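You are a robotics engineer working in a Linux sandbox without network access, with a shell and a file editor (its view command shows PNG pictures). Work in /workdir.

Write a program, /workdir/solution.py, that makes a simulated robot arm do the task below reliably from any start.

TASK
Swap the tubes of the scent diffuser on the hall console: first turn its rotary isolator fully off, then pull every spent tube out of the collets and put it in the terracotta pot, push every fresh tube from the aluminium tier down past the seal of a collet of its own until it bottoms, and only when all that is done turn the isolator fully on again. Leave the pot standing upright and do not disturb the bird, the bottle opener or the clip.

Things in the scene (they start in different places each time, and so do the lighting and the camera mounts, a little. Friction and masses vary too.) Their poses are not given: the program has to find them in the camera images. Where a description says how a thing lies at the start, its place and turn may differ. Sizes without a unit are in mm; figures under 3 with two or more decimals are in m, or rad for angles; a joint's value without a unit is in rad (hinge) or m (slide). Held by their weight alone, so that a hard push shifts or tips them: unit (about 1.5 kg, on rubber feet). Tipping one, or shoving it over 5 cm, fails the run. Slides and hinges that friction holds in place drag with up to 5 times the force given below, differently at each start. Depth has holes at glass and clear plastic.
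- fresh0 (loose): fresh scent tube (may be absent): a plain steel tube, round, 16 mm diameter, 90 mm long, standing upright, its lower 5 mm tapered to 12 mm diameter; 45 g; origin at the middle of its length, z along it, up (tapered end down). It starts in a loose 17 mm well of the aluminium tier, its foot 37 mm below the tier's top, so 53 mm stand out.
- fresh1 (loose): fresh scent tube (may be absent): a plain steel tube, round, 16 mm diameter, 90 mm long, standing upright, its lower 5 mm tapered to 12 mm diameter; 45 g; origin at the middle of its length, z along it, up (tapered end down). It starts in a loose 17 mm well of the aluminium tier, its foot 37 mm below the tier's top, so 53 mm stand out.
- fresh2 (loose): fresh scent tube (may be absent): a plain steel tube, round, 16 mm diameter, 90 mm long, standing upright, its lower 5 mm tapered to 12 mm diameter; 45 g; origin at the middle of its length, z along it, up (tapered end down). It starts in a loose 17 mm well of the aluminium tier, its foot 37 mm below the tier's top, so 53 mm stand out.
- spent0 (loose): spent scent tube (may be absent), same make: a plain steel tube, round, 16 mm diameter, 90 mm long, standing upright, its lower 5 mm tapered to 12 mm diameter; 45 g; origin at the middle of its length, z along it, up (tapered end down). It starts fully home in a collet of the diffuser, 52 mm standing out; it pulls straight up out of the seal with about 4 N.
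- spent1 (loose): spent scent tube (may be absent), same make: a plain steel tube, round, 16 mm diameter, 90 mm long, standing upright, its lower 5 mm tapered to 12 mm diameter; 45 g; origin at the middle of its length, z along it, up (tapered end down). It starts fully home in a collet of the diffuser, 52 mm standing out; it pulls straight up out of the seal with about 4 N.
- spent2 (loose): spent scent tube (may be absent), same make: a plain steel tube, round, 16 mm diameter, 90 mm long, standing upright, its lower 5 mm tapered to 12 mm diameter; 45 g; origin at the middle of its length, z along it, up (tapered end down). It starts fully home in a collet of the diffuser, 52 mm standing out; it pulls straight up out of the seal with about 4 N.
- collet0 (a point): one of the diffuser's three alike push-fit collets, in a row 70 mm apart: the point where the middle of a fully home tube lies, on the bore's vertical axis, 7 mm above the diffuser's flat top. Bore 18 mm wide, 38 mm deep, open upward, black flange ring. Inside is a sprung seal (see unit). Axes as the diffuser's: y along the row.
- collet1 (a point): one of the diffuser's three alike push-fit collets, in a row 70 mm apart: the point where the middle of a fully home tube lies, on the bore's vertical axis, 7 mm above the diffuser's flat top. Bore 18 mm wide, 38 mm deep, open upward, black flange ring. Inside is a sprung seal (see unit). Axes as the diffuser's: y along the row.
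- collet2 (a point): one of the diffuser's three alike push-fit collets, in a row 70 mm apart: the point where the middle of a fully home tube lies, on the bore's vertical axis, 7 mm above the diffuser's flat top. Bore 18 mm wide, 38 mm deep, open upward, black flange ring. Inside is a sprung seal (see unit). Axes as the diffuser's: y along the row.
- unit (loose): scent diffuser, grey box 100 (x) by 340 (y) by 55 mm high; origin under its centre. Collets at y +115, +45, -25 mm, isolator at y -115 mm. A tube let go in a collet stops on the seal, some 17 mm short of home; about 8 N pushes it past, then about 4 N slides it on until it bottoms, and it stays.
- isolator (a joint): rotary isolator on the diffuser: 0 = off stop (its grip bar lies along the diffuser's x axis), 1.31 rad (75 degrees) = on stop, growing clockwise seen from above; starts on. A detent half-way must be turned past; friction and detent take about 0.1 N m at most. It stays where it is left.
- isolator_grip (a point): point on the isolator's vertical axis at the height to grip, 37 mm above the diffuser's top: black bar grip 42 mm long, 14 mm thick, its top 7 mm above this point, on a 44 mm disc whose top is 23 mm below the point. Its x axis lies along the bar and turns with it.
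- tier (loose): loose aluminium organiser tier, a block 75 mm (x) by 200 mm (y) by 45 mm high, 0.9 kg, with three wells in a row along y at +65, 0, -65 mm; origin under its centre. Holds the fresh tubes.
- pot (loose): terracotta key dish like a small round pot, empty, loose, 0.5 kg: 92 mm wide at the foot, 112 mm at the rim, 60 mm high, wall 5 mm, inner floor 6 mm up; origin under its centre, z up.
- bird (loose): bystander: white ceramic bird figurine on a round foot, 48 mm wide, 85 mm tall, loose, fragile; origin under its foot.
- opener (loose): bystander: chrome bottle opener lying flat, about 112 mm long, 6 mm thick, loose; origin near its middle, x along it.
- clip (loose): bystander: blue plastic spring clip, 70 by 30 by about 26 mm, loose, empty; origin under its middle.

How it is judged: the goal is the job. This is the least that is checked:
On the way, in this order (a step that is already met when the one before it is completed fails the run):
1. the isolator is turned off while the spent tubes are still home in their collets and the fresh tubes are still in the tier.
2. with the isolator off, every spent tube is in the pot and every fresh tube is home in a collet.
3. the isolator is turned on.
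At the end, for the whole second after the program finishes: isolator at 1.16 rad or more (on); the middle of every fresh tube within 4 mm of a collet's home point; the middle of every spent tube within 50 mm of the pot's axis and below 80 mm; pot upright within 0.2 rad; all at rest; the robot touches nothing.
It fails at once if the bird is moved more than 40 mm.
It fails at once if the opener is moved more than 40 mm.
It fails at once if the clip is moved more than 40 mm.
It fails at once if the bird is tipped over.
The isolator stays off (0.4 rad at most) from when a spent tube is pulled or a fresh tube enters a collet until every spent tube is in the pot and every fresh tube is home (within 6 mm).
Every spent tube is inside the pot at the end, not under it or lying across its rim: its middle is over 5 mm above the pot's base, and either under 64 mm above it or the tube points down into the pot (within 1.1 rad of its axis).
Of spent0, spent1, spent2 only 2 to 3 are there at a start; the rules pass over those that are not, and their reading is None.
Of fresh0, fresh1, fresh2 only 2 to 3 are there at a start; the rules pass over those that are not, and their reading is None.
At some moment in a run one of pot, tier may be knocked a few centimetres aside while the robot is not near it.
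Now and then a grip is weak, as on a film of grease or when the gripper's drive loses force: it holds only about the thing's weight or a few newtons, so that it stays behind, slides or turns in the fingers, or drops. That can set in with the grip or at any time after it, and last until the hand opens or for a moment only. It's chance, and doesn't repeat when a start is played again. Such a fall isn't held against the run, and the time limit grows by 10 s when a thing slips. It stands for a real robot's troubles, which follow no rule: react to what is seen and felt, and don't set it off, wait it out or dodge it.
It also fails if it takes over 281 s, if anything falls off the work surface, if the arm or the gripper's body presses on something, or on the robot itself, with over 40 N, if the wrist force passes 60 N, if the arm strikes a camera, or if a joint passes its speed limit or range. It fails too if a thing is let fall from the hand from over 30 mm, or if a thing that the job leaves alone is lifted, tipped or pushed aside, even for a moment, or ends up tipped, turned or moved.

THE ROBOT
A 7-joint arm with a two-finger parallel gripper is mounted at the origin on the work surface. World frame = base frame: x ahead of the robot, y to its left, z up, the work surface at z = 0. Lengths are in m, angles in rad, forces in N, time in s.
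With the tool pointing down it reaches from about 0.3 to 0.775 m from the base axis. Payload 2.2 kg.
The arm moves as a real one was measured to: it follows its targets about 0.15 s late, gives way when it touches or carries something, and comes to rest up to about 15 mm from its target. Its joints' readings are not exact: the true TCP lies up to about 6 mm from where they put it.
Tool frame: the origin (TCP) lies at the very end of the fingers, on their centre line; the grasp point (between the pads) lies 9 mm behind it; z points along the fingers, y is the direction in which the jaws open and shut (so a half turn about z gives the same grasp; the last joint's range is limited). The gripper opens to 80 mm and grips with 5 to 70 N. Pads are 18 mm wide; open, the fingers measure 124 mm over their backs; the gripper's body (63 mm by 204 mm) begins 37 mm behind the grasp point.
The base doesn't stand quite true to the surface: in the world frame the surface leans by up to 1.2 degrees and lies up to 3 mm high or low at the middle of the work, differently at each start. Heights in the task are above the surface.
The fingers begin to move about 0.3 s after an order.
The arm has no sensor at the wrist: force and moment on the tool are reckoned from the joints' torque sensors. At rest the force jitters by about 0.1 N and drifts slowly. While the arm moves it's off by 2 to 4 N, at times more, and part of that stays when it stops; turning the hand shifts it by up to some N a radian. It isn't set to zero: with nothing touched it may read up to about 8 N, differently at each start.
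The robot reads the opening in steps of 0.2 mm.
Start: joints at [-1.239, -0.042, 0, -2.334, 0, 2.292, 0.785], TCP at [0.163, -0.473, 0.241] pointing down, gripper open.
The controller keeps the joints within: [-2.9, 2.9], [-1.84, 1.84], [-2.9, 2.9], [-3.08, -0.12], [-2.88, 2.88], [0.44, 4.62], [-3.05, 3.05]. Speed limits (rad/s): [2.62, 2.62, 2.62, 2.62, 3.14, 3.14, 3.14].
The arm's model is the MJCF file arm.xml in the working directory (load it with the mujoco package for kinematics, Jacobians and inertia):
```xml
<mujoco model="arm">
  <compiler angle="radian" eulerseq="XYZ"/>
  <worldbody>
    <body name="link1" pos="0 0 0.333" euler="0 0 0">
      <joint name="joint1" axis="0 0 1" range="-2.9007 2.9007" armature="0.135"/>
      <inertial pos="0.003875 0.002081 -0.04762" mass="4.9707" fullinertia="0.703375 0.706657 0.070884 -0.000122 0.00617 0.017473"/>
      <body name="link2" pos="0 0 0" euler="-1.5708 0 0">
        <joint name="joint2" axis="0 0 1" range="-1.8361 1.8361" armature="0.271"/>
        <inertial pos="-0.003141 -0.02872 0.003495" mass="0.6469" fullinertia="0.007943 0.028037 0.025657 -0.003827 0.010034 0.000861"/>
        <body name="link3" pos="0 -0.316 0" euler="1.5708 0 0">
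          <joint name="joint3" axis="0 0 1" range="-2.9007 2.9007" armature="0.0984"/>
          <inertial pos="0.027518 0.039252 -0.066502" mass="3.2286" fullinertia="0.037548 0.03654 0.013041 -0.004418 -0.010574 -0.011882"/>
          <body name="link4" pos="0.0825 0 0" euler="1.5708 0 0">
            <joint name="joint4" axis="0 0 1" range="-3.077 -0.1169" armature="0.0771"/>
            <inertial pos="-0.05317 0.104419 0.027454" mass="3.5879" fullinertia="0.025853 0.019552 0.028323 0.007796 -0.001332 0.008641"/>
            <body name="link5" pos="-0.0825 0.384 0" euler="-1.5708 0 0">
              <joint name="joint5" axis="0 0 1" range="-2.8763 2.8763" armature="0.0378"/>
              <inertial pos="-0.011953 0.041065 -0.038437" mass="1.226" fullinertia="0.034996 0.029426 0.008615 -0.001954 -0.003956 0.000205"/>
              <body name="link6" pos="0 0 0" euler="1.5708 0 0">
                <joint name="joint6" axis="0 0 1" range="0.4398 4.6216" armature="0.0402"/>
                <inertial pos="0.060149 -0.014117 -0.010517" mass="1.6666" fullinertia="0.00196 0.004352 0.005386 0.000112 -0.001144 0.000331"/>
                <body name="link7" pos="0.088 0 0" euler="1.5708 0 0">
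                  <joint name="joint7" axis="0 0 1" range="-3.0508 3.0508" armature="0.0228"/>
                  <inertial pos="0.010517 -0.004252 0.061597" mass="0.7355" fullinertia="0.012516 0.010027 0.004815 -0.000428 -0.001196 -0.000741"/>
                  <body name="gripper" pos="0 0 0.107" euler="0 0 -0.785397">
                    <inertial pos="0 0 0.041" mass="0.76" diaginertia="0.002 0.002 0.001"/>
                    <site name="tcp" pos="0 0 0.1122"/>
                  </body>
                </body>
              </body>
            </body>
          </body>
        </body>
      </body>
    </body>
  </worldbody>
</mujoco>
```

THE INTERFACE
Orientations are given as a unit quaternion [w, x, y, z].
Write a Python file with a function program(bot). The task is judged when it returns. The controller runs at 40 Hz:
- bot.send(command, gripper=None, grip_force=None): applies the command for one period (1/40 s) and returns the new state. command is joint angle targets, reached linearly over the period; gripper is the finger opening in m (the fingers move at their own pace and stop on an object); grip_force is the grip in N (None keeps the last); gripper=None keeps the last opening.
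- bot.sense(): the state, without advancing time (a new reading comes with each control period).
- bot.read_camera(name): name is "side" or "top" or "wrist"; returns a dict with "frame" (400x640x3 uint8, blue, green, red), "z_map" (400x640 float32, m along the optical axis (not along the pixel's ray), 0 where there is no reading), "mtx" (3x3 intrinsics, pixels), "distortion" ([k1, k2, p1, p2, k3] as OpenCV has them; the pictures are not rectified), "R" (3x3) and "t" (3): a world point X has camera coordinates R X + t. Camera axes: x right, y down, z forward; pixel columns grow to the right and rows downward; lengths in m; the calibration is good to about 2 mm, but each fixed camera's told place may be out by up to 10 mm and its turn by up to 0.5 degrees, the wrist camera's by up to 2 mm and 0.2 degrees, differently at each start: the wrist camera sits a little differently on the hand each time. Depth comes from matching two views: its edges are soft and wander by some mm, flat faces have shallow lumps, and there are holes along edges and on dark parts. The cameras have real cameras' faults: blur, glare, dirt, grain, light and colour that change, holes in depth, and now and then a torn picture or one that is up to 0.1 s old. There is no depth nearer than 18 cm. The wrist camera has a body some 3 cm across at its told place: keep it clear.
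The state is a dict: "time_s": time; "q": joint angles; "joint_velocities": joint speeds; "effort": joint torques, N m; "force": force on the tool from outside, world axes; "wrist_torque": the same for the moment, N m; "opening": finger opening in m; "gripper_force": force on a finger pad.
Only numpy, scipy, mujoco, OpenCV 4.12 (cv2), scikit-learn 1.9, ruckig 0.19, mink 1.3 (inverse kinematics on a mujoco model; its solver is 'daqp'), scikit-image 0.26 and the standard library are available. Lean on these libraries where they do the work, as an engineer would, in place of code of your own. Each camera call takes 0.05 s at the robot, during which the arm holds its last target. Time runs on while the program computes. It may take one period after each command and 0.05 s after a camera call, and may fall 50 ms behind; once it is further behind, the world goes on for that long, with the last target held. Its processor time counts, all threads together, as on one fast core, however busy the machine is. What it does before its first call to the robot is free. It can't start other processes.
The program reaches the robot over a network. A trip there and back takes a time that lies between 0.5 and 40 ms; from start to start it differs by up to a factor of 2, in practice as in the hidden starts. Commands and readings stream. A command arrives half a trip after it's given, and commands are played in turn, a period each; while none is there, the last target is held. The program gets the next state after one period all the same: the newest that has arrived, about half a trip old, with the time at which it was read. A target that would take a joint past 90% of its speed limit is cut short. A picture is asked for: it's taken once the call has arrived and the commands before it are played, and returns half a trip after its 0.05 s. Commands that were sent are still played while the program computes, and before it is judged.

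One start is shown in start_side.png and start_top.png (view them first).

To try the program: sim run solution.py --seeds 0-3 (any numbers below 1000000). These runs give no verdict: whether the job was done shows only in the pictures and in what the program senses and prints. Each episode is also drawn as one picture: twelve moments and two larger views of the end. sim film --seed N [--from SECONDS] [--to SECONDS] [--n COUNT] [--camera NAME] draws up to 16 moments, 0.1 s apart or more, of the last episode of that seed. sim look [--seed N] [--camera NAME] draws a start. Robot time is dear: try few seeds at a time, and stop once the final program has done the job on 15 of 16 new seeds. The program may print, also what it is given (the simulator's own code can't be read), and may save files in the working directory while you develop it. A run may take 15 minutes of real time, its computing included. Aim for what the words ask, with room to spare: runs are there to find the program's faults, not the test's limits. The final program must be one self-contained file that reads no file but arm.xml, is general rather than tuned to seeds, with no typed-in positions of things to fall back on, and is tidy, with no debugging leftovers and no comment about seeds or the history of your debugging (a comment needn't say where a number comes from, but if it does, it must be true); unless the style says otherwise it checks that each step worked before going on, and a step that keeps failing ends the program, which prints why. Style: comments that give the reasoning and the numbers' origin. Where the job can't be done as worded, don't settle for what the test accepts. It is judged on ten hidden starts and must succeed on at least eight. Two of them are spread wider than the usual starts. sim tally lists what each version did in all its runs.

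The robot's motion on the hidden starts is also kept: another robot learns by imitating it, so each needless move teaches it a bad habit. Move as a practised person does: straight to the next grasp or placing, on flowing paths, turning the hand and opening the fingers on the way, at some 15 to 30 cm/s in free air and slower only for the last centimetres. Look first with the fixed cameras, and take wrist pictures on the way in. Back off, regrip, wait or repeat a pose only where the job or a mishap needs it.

View /workdir/start_side.png

View /workdir/start_top.png

```bash
cd /workdir; ls -la; sim --help; sim run --help; sim look --help; sim film --help; nproc; python -V
```

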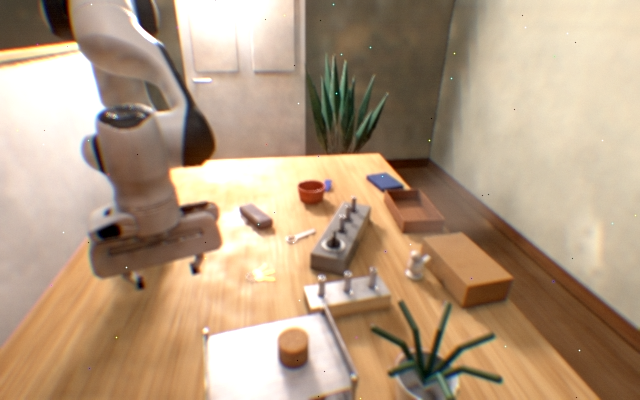

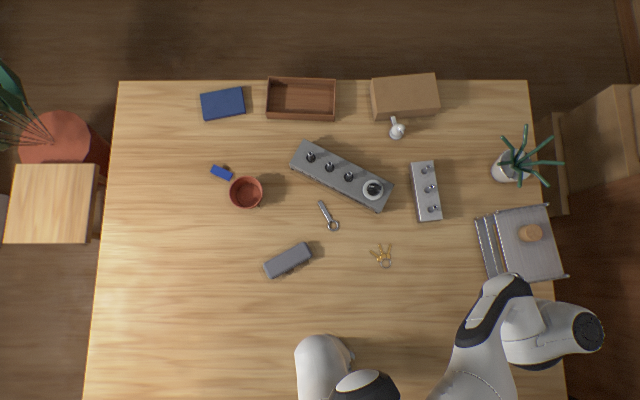

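```text
total 692
drwxr-xr-x  3 agent agent   4096 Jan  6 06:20 .
drwxr-xr-x 23 root  root    4096 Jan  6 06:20 ..
-rw-r--r--  1 agent agent   2541 Jan  1  1970 arm.xml
drwxr-xr-x  2 agent agent   4096 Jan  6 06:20 pics
-rw-r--r--  1 agent agent 325053 Jan  1  1970 start_side.png
-rw-r--r--  1 agent agent 361184 Jan  1  1970 start_top.png
usage: sim [-h] {run,look,film,tally} ...

positional arguments:
  {run,look,film,tally}

options:
  -h, --help            show this help message and exit
usage: sim run [-h] [--seeds SEEDS] [--film] program

positional arguments:
  program

options:
  -h, --help     show this help message and exit
  --seeds SEEDS
  --film
usage: sim look [-h] [--seed SEED] [--camera CAMERA]

options:
  -h, --help       show this help message and exit
  --seed SEED
  --camera CAMERA
usage: sim film [-h] [--seed SEED] [--from START] [--to STOP] [--n N]
                [--camera CAMERA]

options:
  -h, --help       show this help message and exit
  --seed SEED
  --from START
  --to STOP
  --n N
  --camera CAMERA
4
Python 3.13.15
```

```bash
cd /workdir; mkdir -p dev data; cat > dev/cap.py <<'E'
import numpy as np, pickle, time, os
def program(bot):
    s=bot.sense()
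    d={'s':s}
    for n in ('top','side','wrist'):
        d[n]=[bot.read_camera(n) for _ in range(3)]
    k=len([f for f in os.listdir('/workdir/data') if f.startswith('cap')])
    print(s, os.getcwd(), k)
    for n in ('top','side','wrist'):
        c=d[n][0]; print(n,c['mtx'],c['distortion'],c['R'],-c['R'].T@c['t'], c.keys())
    pickle.dump(d,open(f'/workdir/data/cap{k}_{int(time.time()*1000)%100000}.pkl','wb'))
E
time sim run dev/cap.py --seeds 0-1; ls data pics
```

```text
seed 0: ran (1.93 s)
  peaks (forces smoothed over 0.04 s; joint_speed as a share of its limit): {'wrist_N': 0.05, 'joint_speed': 0.0}
  printed:
    {'time_s': 0.0, 'q': array([-1.23910637e+00, -3.70278114e-02,  1.12552880e-04, -2.33357107e+00,
           -1.81944180e-05,  2.29244029e+00,  7.85412231e-01]), 'joint_velocities': array([-9.88422497e-04, -1.47621108e-04, -6.40030709e-04,  7.73523440e-05,
            6.13210711e-04,  1.24216672e-03,  2.43794661e-04]), 'effort': array([ -2.23119788, -30.66517279,  -2.17190572,  24.94302589,
             0.19649835,   3.63663407,   0.13500427]), 'force': array([ 2.90542267,  3.34721889, -5.46389128]), 'wrist_torque': array([ 0.55228197, -0.22295721,  0.15603687]), 'gripper_force': 0.0, 'opening': 0.080535} /workdir 0
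    top [[366.18   0.   321.49]
     [  0.   366.23 195.12]
     [  0.     0.     1.  ]] [-0.03299  0.0374   0.00034 -0.00014 -0.01302] [[-0.02815586 -0.99951109 -0.01359492]
     [-0.97754837  0.03037325 -0.20851056]
     [ 0.20882154  0.0074189  -0.97792562]] [ 0.26179267 -0.01348462  1.20280255] dict_keys(['frame', 'z_map', 'mtx', 'distortion', 'R', 't'])
    side [[358.85833333   0.         315.125     ]
     [  0.         358.8        203.75      ]
     [  0.           0.           1.        ]] [-0.04981  0.05189 -0.00034  0.00079 -0.01515] [[ 0.99018693 -0.13971507  0.0030904 ]
     [-0.06107252 -0.45251115 -0.889665  ]
     [ 0.12569805  0.88074591 -0.45660337]] [ 0.35249437 -1.0323462   0.61715542] dict_keys(['frame', 'z_map', 'mtx', 'distortion', 'R', 't'])
    wrist [[358.93333333   0.         319.5       ]
     [  0.         359.72222222 199.5       ]
     [  0.           0.           1.        ]] [-0.06022  0.06     0.       0.       0.     ] [[-9.45605772e-01 -3.25314693e-01 -2.72529813e-04]
     [-3.06535281e-01  8.90737733e-01  3.35592628e-01]
     [-1.08930460e-01  3.17421866e-01 -9.42007173e-01]] [ 0.20066084 -0.53459217  0.33178419] dict_keys(['frame', 'z_map', 'mtx', 'distortion', 'R', 't'])
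seed 1: ran (1.96 s)
  peaks (forces smoothed over 0.04 s; joint_speed as a share of its limit): {'wrist_N': 0.08, 'joint_speed': 0.0}
  printed:
    {'time_s': 0.0, 'q': array([-1.23909875e+00, -3.70318950e-02,  1.01480324e-04, -2.33358211e+00,
           -1.83919303e-05,  2.29245882e+00,  7.85396858e-01]), 'joint_velocities': array([-7.78508656e-04,  3.91865442e-04,  1.11816138e-03,  2.03263742e-03,
            1.19510111e-03,  4.24259534e-04, -5.17072439e-05]), 'effort': array([  1.23074794, -28.3933055 ,   1.31201257,  20.75616034,
             0.55207641,   2.12073901,  -0.03642868]), 'force': array([-0.11957176, -4.78595433, -1.45197168]), 'wrist_torque': array([-0.00490333, -0.00299488, -0.00813624]), 'gripper_force': 0.0, 'opening': 0.080535} /workdir 1
    top [[366.18   0.   321.49]
     [  0.   366.23 195.12]
     [  0.     0.     1.  ]] [-0.03299  0.0374   0.00034 -0.00014 -0.01302] [[-0.03987445 -0.99915029 -0.01042763]
     [-0.97876449  0.04115668 -0.20081383]
     [ 0.20107236  0.00219886 -0.97957392]] [0.25913616 0.01332531 1.22197201] dict_keys(['frame', 'z_map', 'mtx', 'distortion', 'R', 't'])
    side [[358.85833333   0.         315.125     ]
     [  0.         358.8        203.75      ]
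     [  0.           0.           1.        ]] [-0.04981  0.05189 -0.00034  0.00079 -0.01515] [[ 0.98660595 -0.15752701 -0.04235493]
     [-0.11286428 -0.47175522 -0.87447623]
     [ 0.11777247  0.86754381 -0.48321568]] [ 0.36260446 -1.01079452  0.64406954] dict_keys(['frame', 'z_map', 'mtx', 'distortion', 'R', 't'])
    wrist [[358.93333333   0.         319.5       ]
     [  0.         359.72222222 199.5       ]
     [  0.           0.           1.        ]] [-0.06022  0.06     0.       0.       0.     ] [[-9.45605286e-01 -3.25316109e-01 -2.70538949e-04]
     [-3.06536663e-01  8.90739471e-01  3.35586753e-01]
     [-1.08930797e-01  3.17415538e-01 -9.42009266e-01]] [ 0.20065905 -0.53459154  0.33179096] dict_keys(['frame', 'z_map', 'mtx', 'distortion', 'R', 't'])
2 run
data:
cap0_62483.pkl
cap1_62792.pkl

pics:

real	0m23.514s
user	0m0.046s
sys	0m0.008s
```

```bash
cd /workdir; sim run dev/cap.py --seeds 2-11 | grep seed; ls data pics; cat > dev/v.py <<'E'
import pickle,glob,cv2,numpy as np
fs=sorted(glob.glob('data/cap*.pkl'),key=lambda f:int(f.split('cap')[1].split('_')[0]))
ims=[pickle.load(open(f,'rb'))['top'][0]['frame'] for f in fs]
cv2.imwrite('pics/all.png',np.vstack([np.hstack(ims[i:i+3]) for i in range(0,12,3)]))
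d=pickle.load(open(fs[0],'rb'))
rows=[]
for n in('top','side','wrist'):
    c=d[n][0];z=c['z_map'];v,u=np.mgrid[:400,:640]
    p=cv2.undistortPoints(np.stack([u,v],-1).reshape(-1,1,2).astype(np.float32),c['mtx'],np.array(c['distortion'])).reshape(400,640,2)
    X=(np.dstack([p*z[...,None],z])-c['t'])@c['R']
    h=cv2.applyColorMap(np.clip((X[...,2]+.02)/.14*255,0,255).astype(np.uint8),cv2.COLORMAP_TURBO);h[z==0]=0
    rows.append(np.hstack([c['frame'],h]))
cv2.imwrite('pics/d.png',np.vstack(rows))
E
python dev/v.py
```

View /workdir/pics/all.png

View /workdir/pics/d.png

```text
seed 2: ran (1.91 s)
seed 3: ran (2.0 s)
seed 4: ran (1.97 s)
seed 5: ran (1.92 s)
seed 6: ran (2.03 s)
seed 7: ran (2.05 s)
seed 8: ran (2.02 s)
seed 9: ran (1.92 s)
seed 10: ran (1.97 s)
seed 11: ran (2.04 s)
data:
cap0_62483.pkl
cap10_34106.pkl
cap11_34700.pkl
cap1_62792.pkl
cap2_96574.pkl
cap3_96771.pkl
cap4_97599.pkl
cap5_98712.pkl
cap6_16686.pkl
cap7_18067.pkl
cap8_18237.pkl
cap9_21425.pkl

pics:
```

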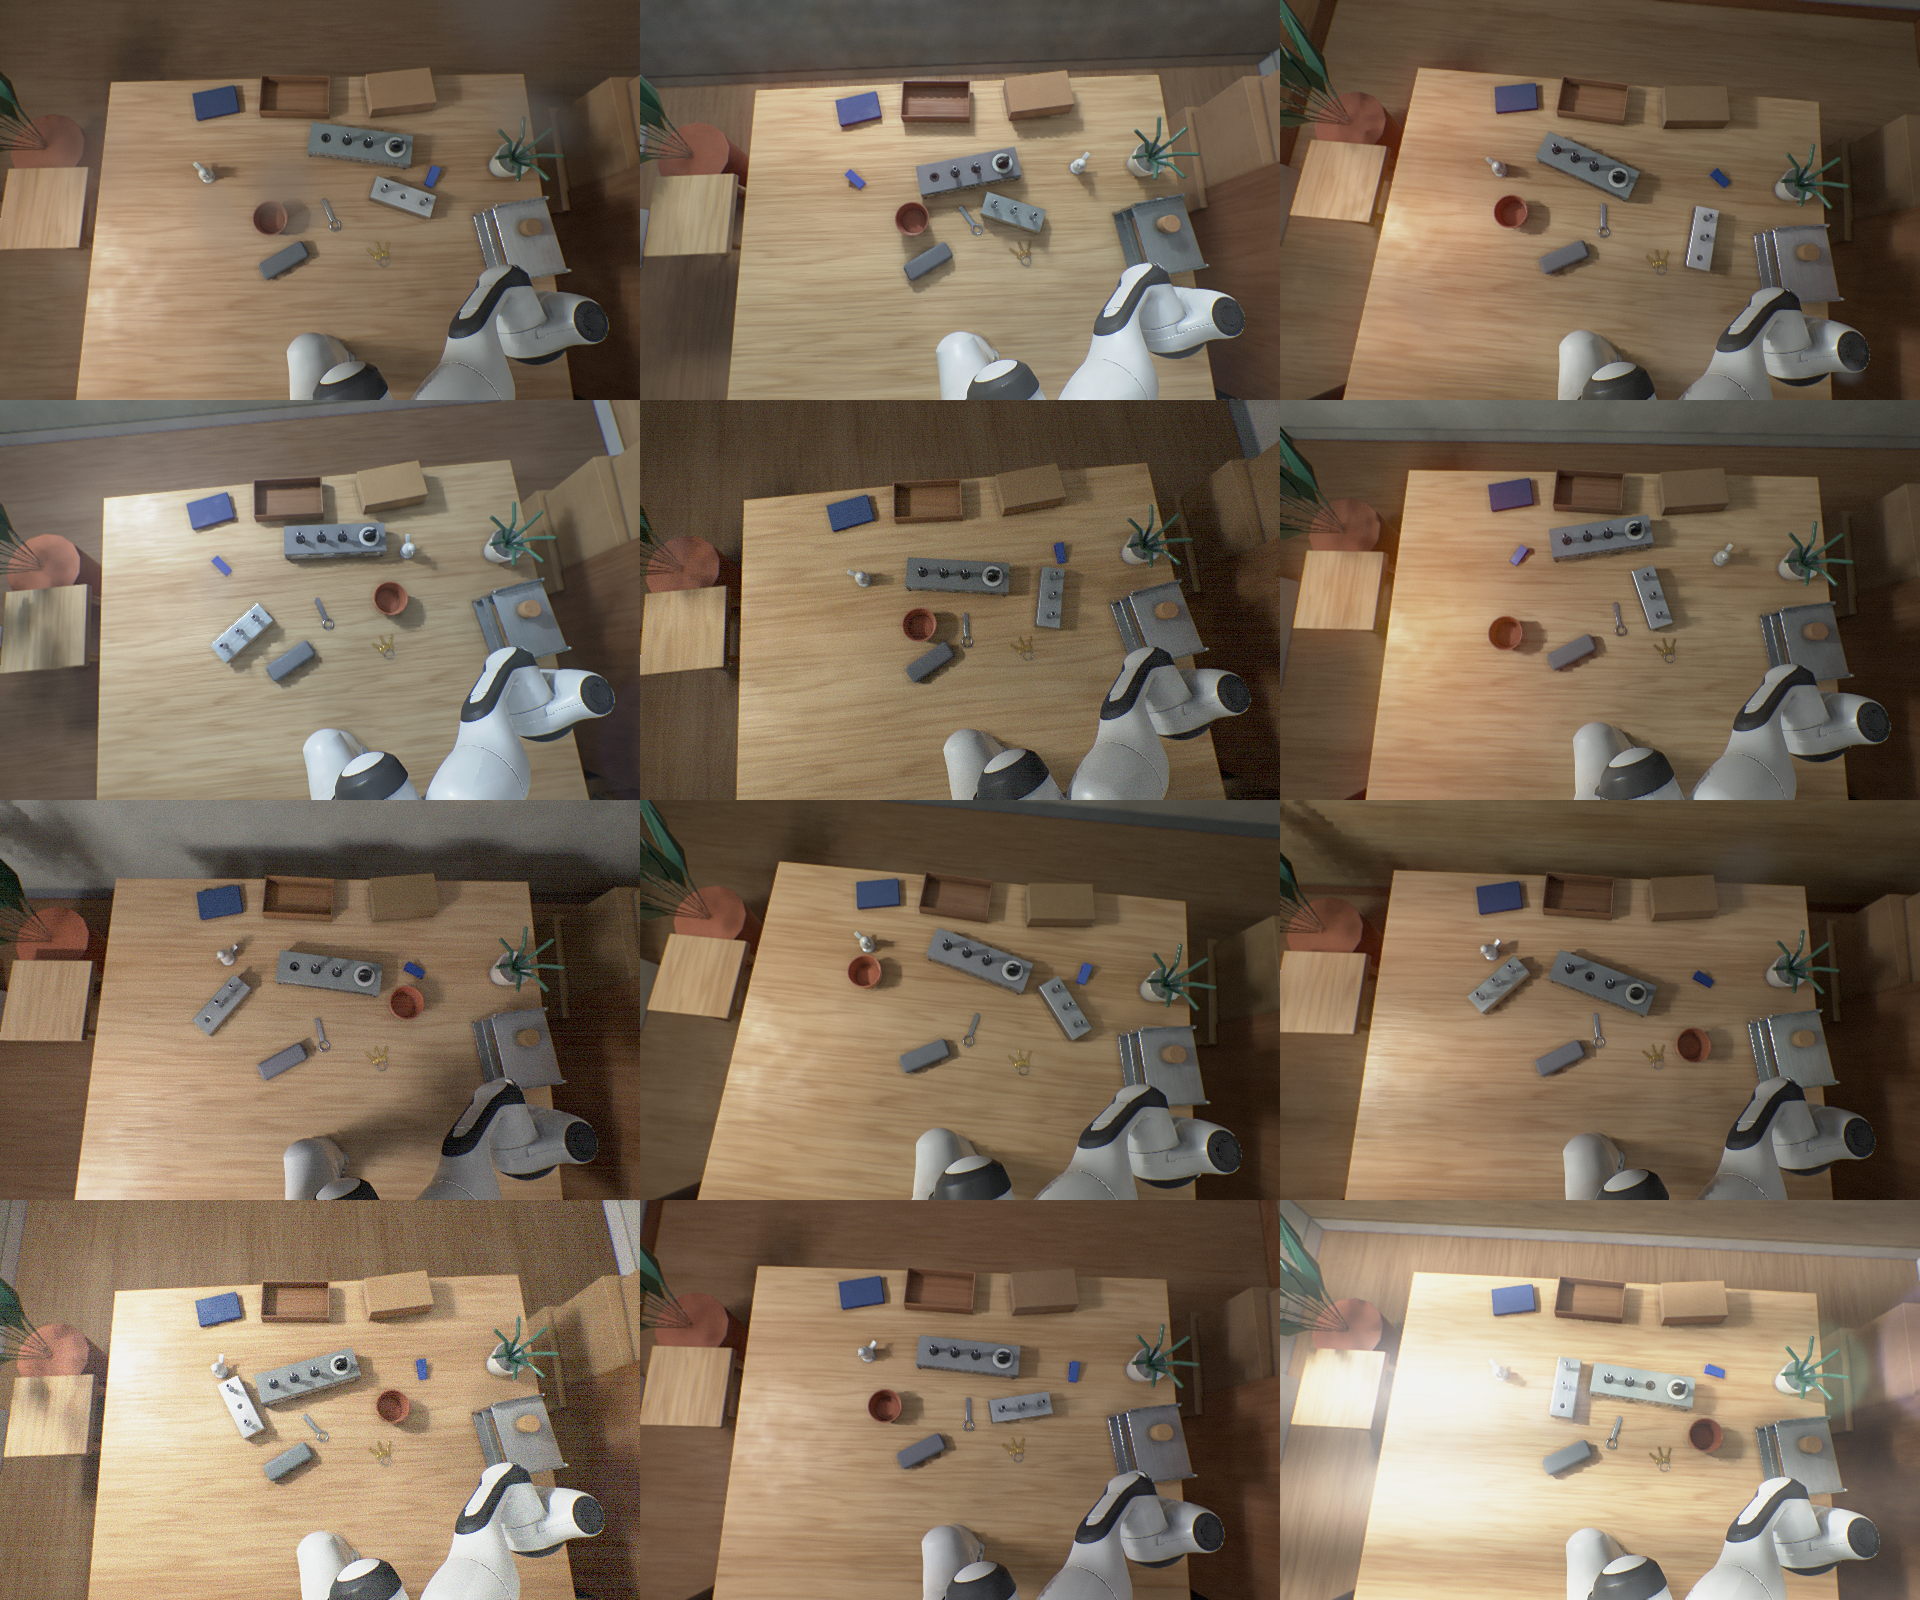

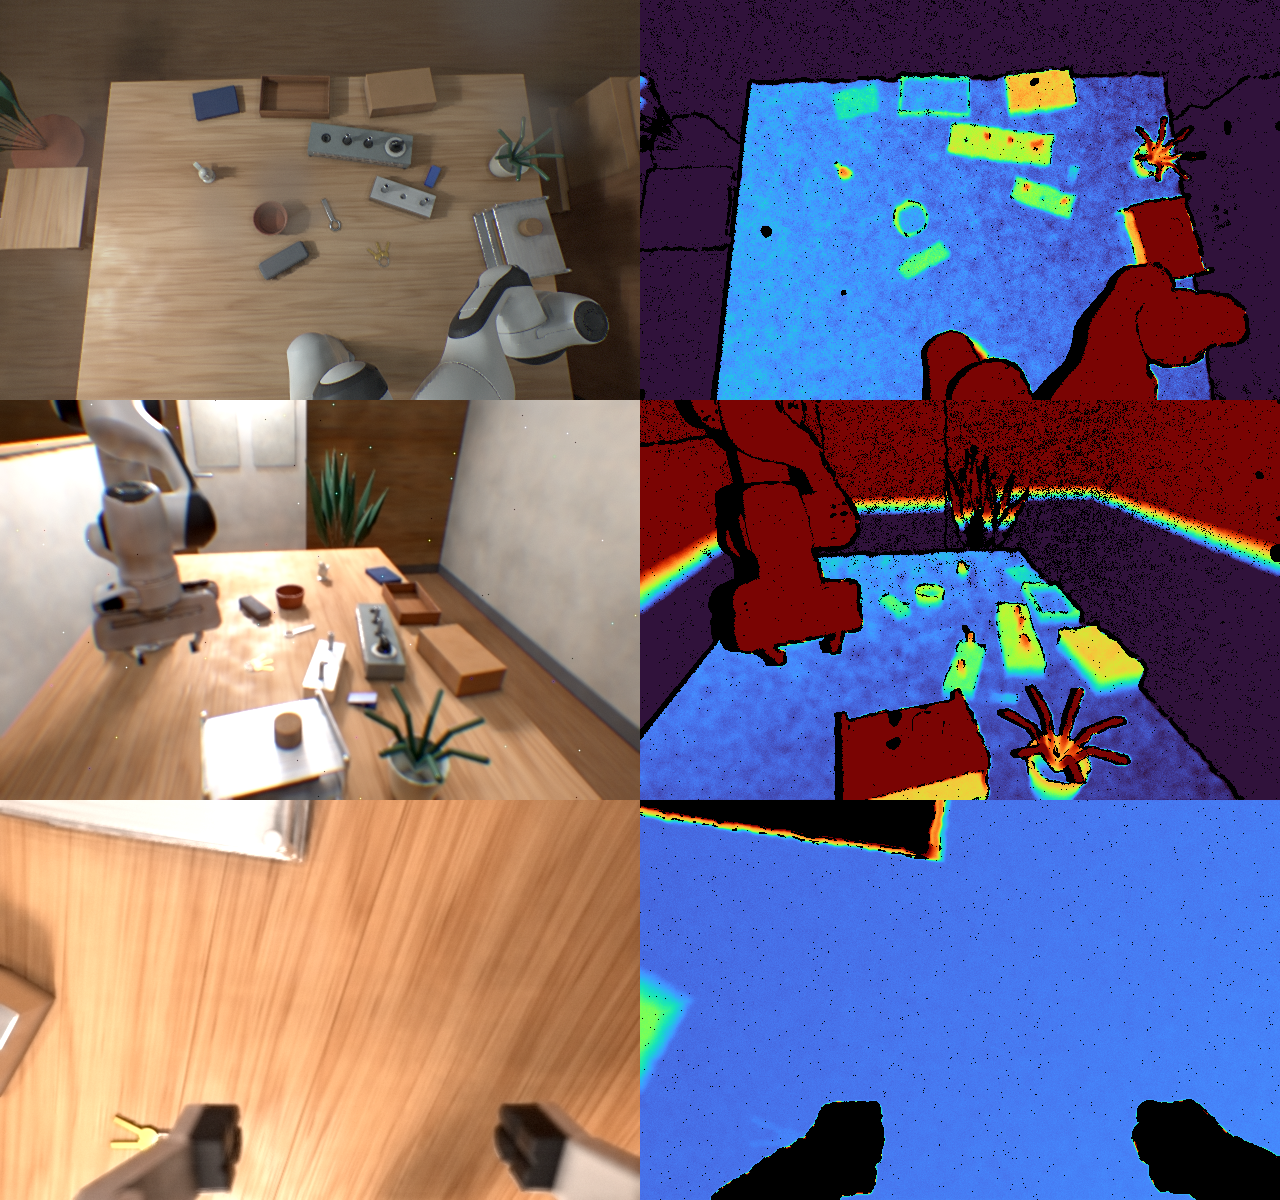

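```bash
cd /workdir; cat > dev/top.py <<'E'
import pickle,glob,cv2,numpy as np,time
_rays={}
def cloud(c,step=1):
    key=(c['mtx'].tobytes())
    if key not in _rays:
        v,u=np.mgrid[:400,:640]
        p=cv2.undistortPoints(np.stack([u,v],-1).reshape(-1,1,2).astype(np.float32),c['mtx'],np.array(c['distortion'])).reshape(400,640,2)
        _rays[key]=np.dstack([p,np.ones((400,640),np.float32)])
    z=c['z_map'][::step,::step];ok=z>0
    return (_rays[key][::step,::step][ok]*z[ok][:,None]-c['t'])@c['R'],c['frame'][::step,::step][ok]
def plane(P):
    P=P[(P[:,0]>.2)&(P[:,0]<.8)&(abs(P[:,1])<.45)&(abs(P[:,2])<.05)][::5]
    A=np.c_[P[:,:2],np.ones(len(P))];k=np.array([0,0,np.median(P[:,2])])
    for tol in(.02,.01,.006,.004):
        m=abs(A@k-P[:,2])<tol;k=np.linalg.lstsq(A[m],P[m,2],rcond=None)[0]
    return k
G=.004;X0,Y0,NX,NY=.1,-.7,225,350
def hmap(P,h):
    i=np.round((P[:,0]-X0)/G).astype(int);j=np.round((P[:,1]-Y0)/G).astype(int)
    m=(i>=0)&(i<NX)&(j>=0)&(j<NY)
    H=np.full((NX,NY),-1.,np.float32);np.maximum.at(H,(i[m],j[m]),h[m]);return H
def findblock(H,sx,sy,sz):
    top=np.where(H<-.5,0,np.where(H>sz+.012,.3,np.where(H>sz-.009,1,-1))).astype(np.float32)
    low=np.where(H<-.5,.3,np.where(H<sz-.018,1,-1)).astype(np.float32)
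    n=int(np.hypot(sx,sy)/2/G)+6;a,b=np.mgrid[-n:n+1,-n:n+1]*G;best=(-9,)
    for t in np.radians(np.arange(-90,90,4)):
        d=np.maximum(abs(a*np.cos(t)+b*np.sin(t))-sx/2,abs(-a*np.sin(t)+b*np.cos(t))-sy/2)
        i=(d<-.002).astype(np.float32);o=((d>.003)&(d<.015)).astype(np.float32)
        s=cv2.filter2D(top,-1,i/i.sum())+cv2.filter2D(low,-1,o/o.sum())
        k=np.unravel_index(s.argmax(),s.shape)
        if s[k]>best[0]:best=(s[k],X0+k[0]*G,Y0+k[1]*G,t)
    return best
def findpot(H):
    a,b=np.mgrid[-20:21,-20:21]*G;r=np.hypot(a,b)
    hi=np.where(H<-.5,.3,(H>.025)&(H<.07)).astype(np.float32);lo=np.where(H<-.5,.3,H<.02).astype(np.float32)
    k=lambda m:(m/m.sum()).astype(np.float32)
    s=cv2.filter2D(hi,-1,k(abs(r-.052)<.004))*2+cv2.filter2D(lo,-1,k(r<.035))+cv2.filter2D(lo,-1,k(abs(r-.068)<.005))
    i=np.unravel_index(s.argmax(),s.shape);return s[i],X0+i[0]*G,Y0+i[1]*G
def scene(c):
    P,_=cloud(c);k=plane(P);H=hmap(P,P[:,2]-P[:,:2]@k[:2]-k[2])
    return k,H,findblock(H,.1,.34,.055),findblock(H,.075,.2,.045),findpot(H)
if __name__=='__main__':
  fs=sorted(glob.glob('data/cap*.pkl'),key=lambda f:int(f.split('cap')[1].split('_')[0]));ims=[]
  for f in fs:
    t=time.time();k,H,u,ti,p=scene(pickle.load(open(f,'rb'))['top'][0])
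    print(k.round(4),np.round(u,3),np.round(ti,3),np.round(p,3),round(time.time()-t,2))
    h=cv2.applyColorMap(np.clip((H+.02)/.24*255,0,255).astype(np.uint8),cv2.COLORMAP_TURBO);h[H<-.5]=0
    for o in(u,ti,p):cv2.circle(h,(int((o[2]-Y0)/G),int((o[1]-X0)/G)),3,(255,255,255),-1)
    ims.append(h[::-1,::-1])
  cv2.imwrite('pics/all.png',np.vstack([np.hstack(ims[i:i+4]) for i in range(0,12,4)]))
  print((H[40:100:4,10:70:4]*1000).astype(int)); print((H[100:160:4,10:70:4]*1000).astype(int))
E
python dev/top.py
```

View /workdir/pics/all.png

```text
[-0.0021  0.0127  0.0028] [ 1.439  0.68  -0.14  -0.175] [ 1.59   0.496 -0.268 -0.384] [3.351 0.44  0.164] 3.83
[-0.0205  0.0071  0.0096] [ 1.558  0.584 -0.012  0.175] [ 1.615  0.44  -0.152 -0.314] [3.225 0.432 0.18 ] 3.27
[-0.0148 -0.0038 -0.0002] [ 1.464  0.608  0.076 -0.314] [ 1.571  0.392 -0.32   1.431] [3.359 0.428 0.312] 3.33
[-0.0009  0.0181 -0.0016] [ 1.371  0.684 -0.068 -0.035] [1.551 0.404 0.268 0.663] [ 3.428  0.464 -0.224] 3.28
[0.0068 0.0151 0.0073] [ 1.46   0.58   0.004 -0.175] [ 1.519  0.476 -0.292  1.361] [3.51  0.432 0.148] 3.66
[ 0.0179  0.0006 -0.0104] [1.367 0.688 0.024 0.175] [ 1.64   0.492 -0.144 -1.222] [3.316 0.36  0.332] 3.63
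[-0.013  -0.003   0.0072] [ 1.487  0.588 -0.032 -0.105] [1.55  0.476 0.324 0.873] [ 3.359  0.488 -0.28 ] 3.39
[ 0.0161  0.0151 -0.0051] [ 1.461  0.628 -0.028 -0.244] [ 1.491  0.5   -0.32  -0.942] [3.257 0.552 0.348] 3.83
[-0.0074 -0.0025  0.0039] [ 1.525  0.552 -0.016 -0.314] [1.514 0.536 0.328 0.803] [ 3.31   0.352 -0.312] 3.57
[-0.013  -0.0084  0.0032] [1.506 0.592 0.048 0.244] [ 1.466  0.492  0.276 -1.082] [ 3.389  0.476 -0.224] 3.66
[-0.0158  0.0142  0.0089] [ 1.46   0.62  -0.024 -0.105] [ 1.702  0.452 -0.2    0.175] [3.268 0.444 0.244] 3.44
[ 0.0034 -0.008  -0.0023] [ 1.383  0.54  -0.116 -0.105] [ 1.499  0.52   0.14  -1.571] [ 3.307  0.388 -0.328] 3.47
[[  152   147   145   146   150   146 -1000 -1000 -1000    -6     0     0
      3     3    -5]
 [  150   146   143   149   145   146   147   149   146     0    -3     3
  -1000     3    -2]
 [  147   149   145   148   147   147   144   148   148     3     2     0
      0     3    -2]
 [  146   147   146 -1000   144   144   141   149   146     1     1     4
     -2     1     1]
 [  144   149   147   148   146   146   143 -1000   144     3     1     8
     -2     5     2]
 [-1000   145   152   175   182   184   143   146   140    11     2     7
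      0     1     0]
 [  149   148 -1000   185   186   187   148   145   147     9     2     0
  -1000     6     1]
 [  148   155   171   186   187   184   151 -1000   149     6     3     1
      3     1    -1]
 [  142   148   163 -1000   163   148   145   146   144   145     3     2
      6     0     1]
 [  141   142   143   144   144   143   147   146   145   135     2     3
      5     5     3]
 [-1000 -1000   144   145   144   147   144   145   146   145    20     5
      0     3    -4]
 [  139   147   143   146   142   143   149 -1000   114    39     8 -1000
     -5     1     1]
 [-1000 -1000 -1000 -1000 -1000 -1000 -1000 -1000     6 -1000     3 -1000
     -6    -3     2]
 [-1000 -1000 -1000    17     0     0     2    -1    -1     1    -1    -3
     -8    -6     7]
 [    3     1     0     0 -1000    -4     0 -1000    -1 -1000    -1    -2
     -1    -1     2]]
[[    0     6    -2     4     3   153    -2     1     1     0     5     3
      1     1    -3]
 [  151    53 -1000     3     5     0    -1     2     2     2     0 -1000
      4    -3     5]
 [-1000     3     0    -2   149 -1000     1     7     2     4    -1 -1000
      0     0     2]
 [  126     0    42    58   147 -1000 -1000 -1000 -1000    -1    -1    -2
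     -2     2    -1]
 [  106    36   114   122    53    70 -1000     1     2     3     0    -3
      2     4     5]
 [-1000    36    96    90   108   126   146   143   152     7    -2    -5
      1 -1000    -1]
 [   99     5    94    99   114 -1000     1     2     5     0    -3    -2
     -3     1     5]
 [-1000   118    96   103   112    17     6     2     6     0    -2 -1000
      1     0     0]
 [  125    85   114    62   100   144     0    11 -1000 -1000     0    -1
      5    -2     0]
 [   64 -1000   134 -1000    23     1   144     0     1     1    -1    -1
      2     0     0]
 [-1000 -1000   137 -1000     1 -1000     2     4     2    -1     0     3
      0 -1000     4]
 [-1000 -1000   138 -1000     2     0    -1     2     4    -2     1     0
     -2 -1000     2]
 [-1000   122 -1000 -1000     0     2     0 -1000     0     0 -1000    -3
     -4    -3    -2]
 [    2 -1000 -1000     2     0     2     0     5     3    -2    -4    -3
  -1000    -2    -3]
 [    0     3 -1000     2 -1000     6 -1000    -3     0 -1000    -3 -1000
     -4    -3    -1]]
```

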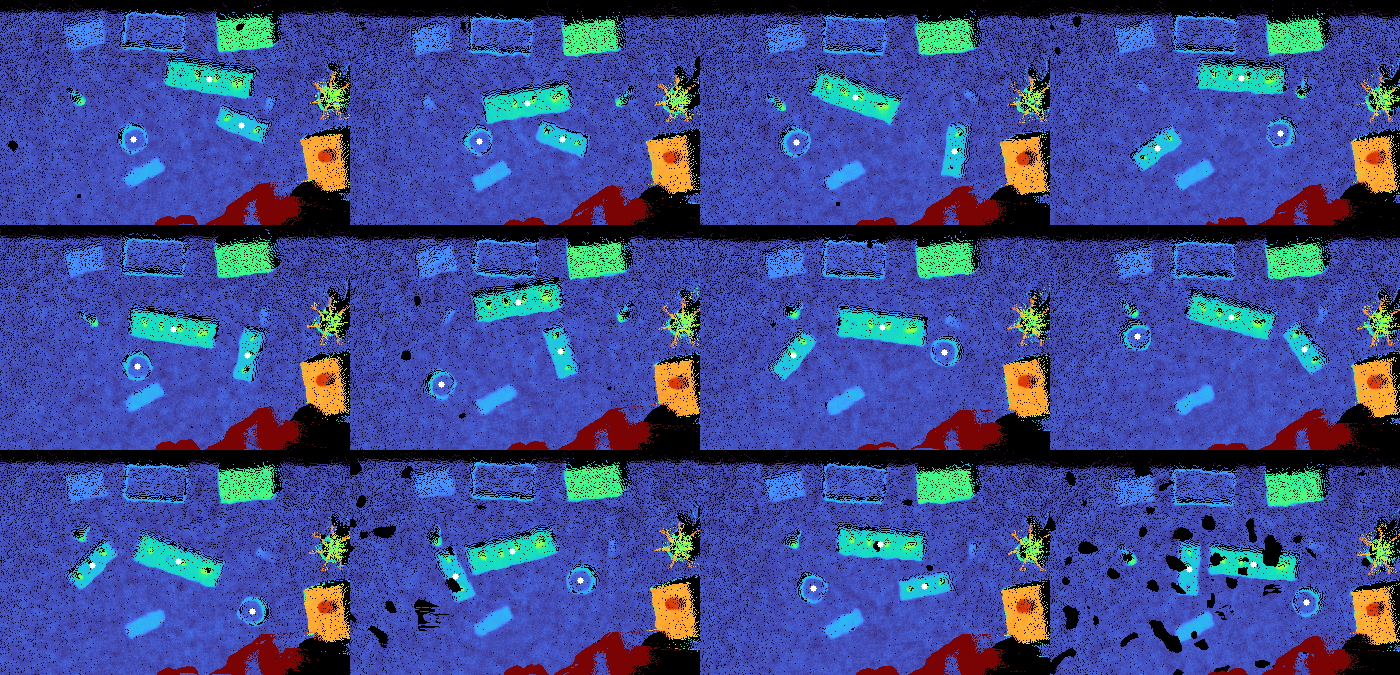

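```bash
cd /workdir; cat > dev/core.py <<'E'
import numpy as np, mujoco, cv2, pickle, time
M=mujoco.MjModel.from_xml_path('arm.xml');D=mujoco.MjData(M)
def fk(q):
    D.qpos[:]=q;mujoco.mj_kinematics(M,D);mujoco.mj_comPos(M,D);return D.site_xpos[0].copy(),D.site_xmat[0].reshape(3,3).copy()
def jac(q):
    fk(q);J=np.zeros((6,7));mujoco.mj_jacSite(M,D,J[:3],J[3:],0);return J
def Rd(y):
    c,s=np.cos(y),np.sin(y);return np.array([[c,s,0],[s,-c,0],[0,0,-1.]])
def ik(p,R,q):
    q=q.copy()
    for _ in range(6):
        a,B=fk(q);e=np.r_[p-a,cv2.Rodrigues(R@B.T)[0].ravel()];J=jac(q);Jp=np.linalg.pinv(J)
        n=np.zeros(7);n[2]=-.1*q[2]
        q+=Jp@e+n-Jp@(J@n)
    return q
class A:
    def __init__(s,bot):
        s.bot=bot;s.st=bot.sense();s.q=s.st['q'].copy();s.p,R=fk(s.q);s.y=np.arctan2(R[1,0],R[0,0]);s.log=[];s.pics=[];s.g=None;s.f=None
    def step(s,p,y):
        s.p=np.array(p,float);s.y=y;s.q=ik(s.p,Rd(y),s.q);s.st=s.bot.send(s.q,s.g,s.f);s.log.append(dict(s.st,cmd=s.q.copy()))
    def go(s,p,y=None,v=.25,T=None):
        y=s.y if y is None else y;p=np.array(p);p0,y0=s.p,s.y
        T=T or max(.5,1.6*np.linalg.norm(p-p0)/v,abs(y-y0)*1.5);n=int(T*40)
        for i in range(1,n+1):
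            u=i/n;u=u**3*(10-15*u+6*u*u);s.step(p0+u*(p-p0),y0+u*(y-y0))
    def wait(s,T):
        for _ in range(int(T*40)):s.step(s.p,s.y)
    def pic(s,tag):
        c=s.bot.read_camera('wrist');s.pics.append((tag,c,s.bot.sense()))
E
(cat dev/core.py; sed '/^if __name__/,$d' dev/top.py; cat <<'E'
def program(bot):
    a=A(bot);t=bot.sense()['time_s'];c=bot.read_camera('top');k,H,u,ti,p=scene(c);a.wait(.1);print('t',a.st['time_s'],u,ti,p)
    U=np.array(u[1:3]);ex=np.array([np.cos(u[3]),np.sin(u[3])]);ey=np.array([-ex[1],ex[0]])
    iso=U-.115*ey
    for z in(.27,.2,.14):
        a.go([*iso,z],u[3]-1.31);a.wait(.8);a.pic(('iso',z))
    a.go([*(U+.045*ey),.2],u[3]);a.wait(.8);a.pic(('unit',.2))
    a.go([*(U+.045*ey),.135],u[3]);a.wait(.8);a.pic(('unit',.135))
    for d in([.01,0,0],[0,.01,0],[0,0,.01]):
        p0=a.p.copy();a.go(p0+d,T=1.5);a.wait(.3);a.go(p0,T=1.5);a.wait(.3)
    a.go([*p[1:3],.21],0);a.wait(.8);a.pic(('pot',.21))
    a.g=.036
    for z in(.25,.19,.13):
        a.go([*ti[1:3],z],0);a.wait(.8);a.pic(('tier',z))
    pickle.dump(dict(log=a.log,pics=a.pics,top=c,det=(k,u,ti,p)),open(f'data/probe_{u[1]:.3f}_{u[2]:.3f}.pkl','wb'))
E
) > dev/probe.py; sim run dev/probe.py --seeds 0-2; ls data pics
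```

```text
seed 0: ran (34.58 s, 1.46 s of it while the program computed)
  peaks (forces smoothed over 0.04 s; joint_speed as a share of its limit): {'wrist_N': 2.57, 'joint_speed': 0.32}
  printed:
    t 1.5667 (np.float32(1.4388378), np.float64(0.6799999999999999), np.float64(-0.1399999999999999), np.float64(-0.17453292519943295)) (np.float32(1.5903969), np.float64(0.496), np.float64(-0.26799999999999996), np.float64(-0.3839724354387525)) (np.float32(3.351088), np.float64(0.44000000000000006), np.float64(0.16400000000000003))
seed 1: ran (33.43 s, 1.72 s of it while the program computed)
  peaks (forces smoothed over 0.04 s; joint_speed as a share of its limit): {'wrist_N': 2.42, 'joint_speed': 0.31}
  printed:
    t 1.8833 (np.float32(1.5582542), np.float64(0.584), np.float64(-0.0119999999999999), np.float64(0.17453292519943295)) (np.float32(1.6149281), np.float64(0.44000000000000006), np.float64(-0.1519999999999999), np.float64(-0.3141592653589793)) (np.float32(3.2251506), np.float64(0.43200000000000005), np.float64(0.18000000000000005))
seed 2: ran (33.87 s, 1.79 s of it while the program computed)
  peaks (forces smoothed over 0.04 s; joint_speed as a share of its limit): {'wrist_N': 2.35, 'joint_speed': 0.31}
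  printed:
    t 1.95 (np.float32(1.4601216), np.float64(0.58), np.float64(0.0040000000000000036), np.float64(-0.17453292519943295)) (np.float32(1.5187374), np.float64(0.476), np.float64(-0.2919999999999999), np.float64(1.361356816555577)) (np.float32(3.5100086), np.float64(0.43200000000000005), np.float64(0.14800000000000002))
seed 0 drawn, picture: /workdir/pics/film_15_0.png
seed 1 drawn, picture: /workdir/pics/film_15_1.png
seed 2 drawn, picture: /workdir/pics/film_15_2.png
3 run
data:
cap0_62483.pkl
cap10_34106.pkl
cap11_34700.pkl
cap1_62792.pkl
cap2_96574.pkl
cap3_96771.pkl
cap4_97599.pkl
cap5_98712.pkl
cap6_16686.pkl
cap7_18067.pkl
cap8_18237.pkl
cap9_21425.pkl
probe_0.580_0.004.pkl
probe_0.584_-0.012.pkl
probe_0.680_-0.140.pkl

pics:
all.png
d.png
film_15_0.png
film_15_1.png
film_15_2.png
```

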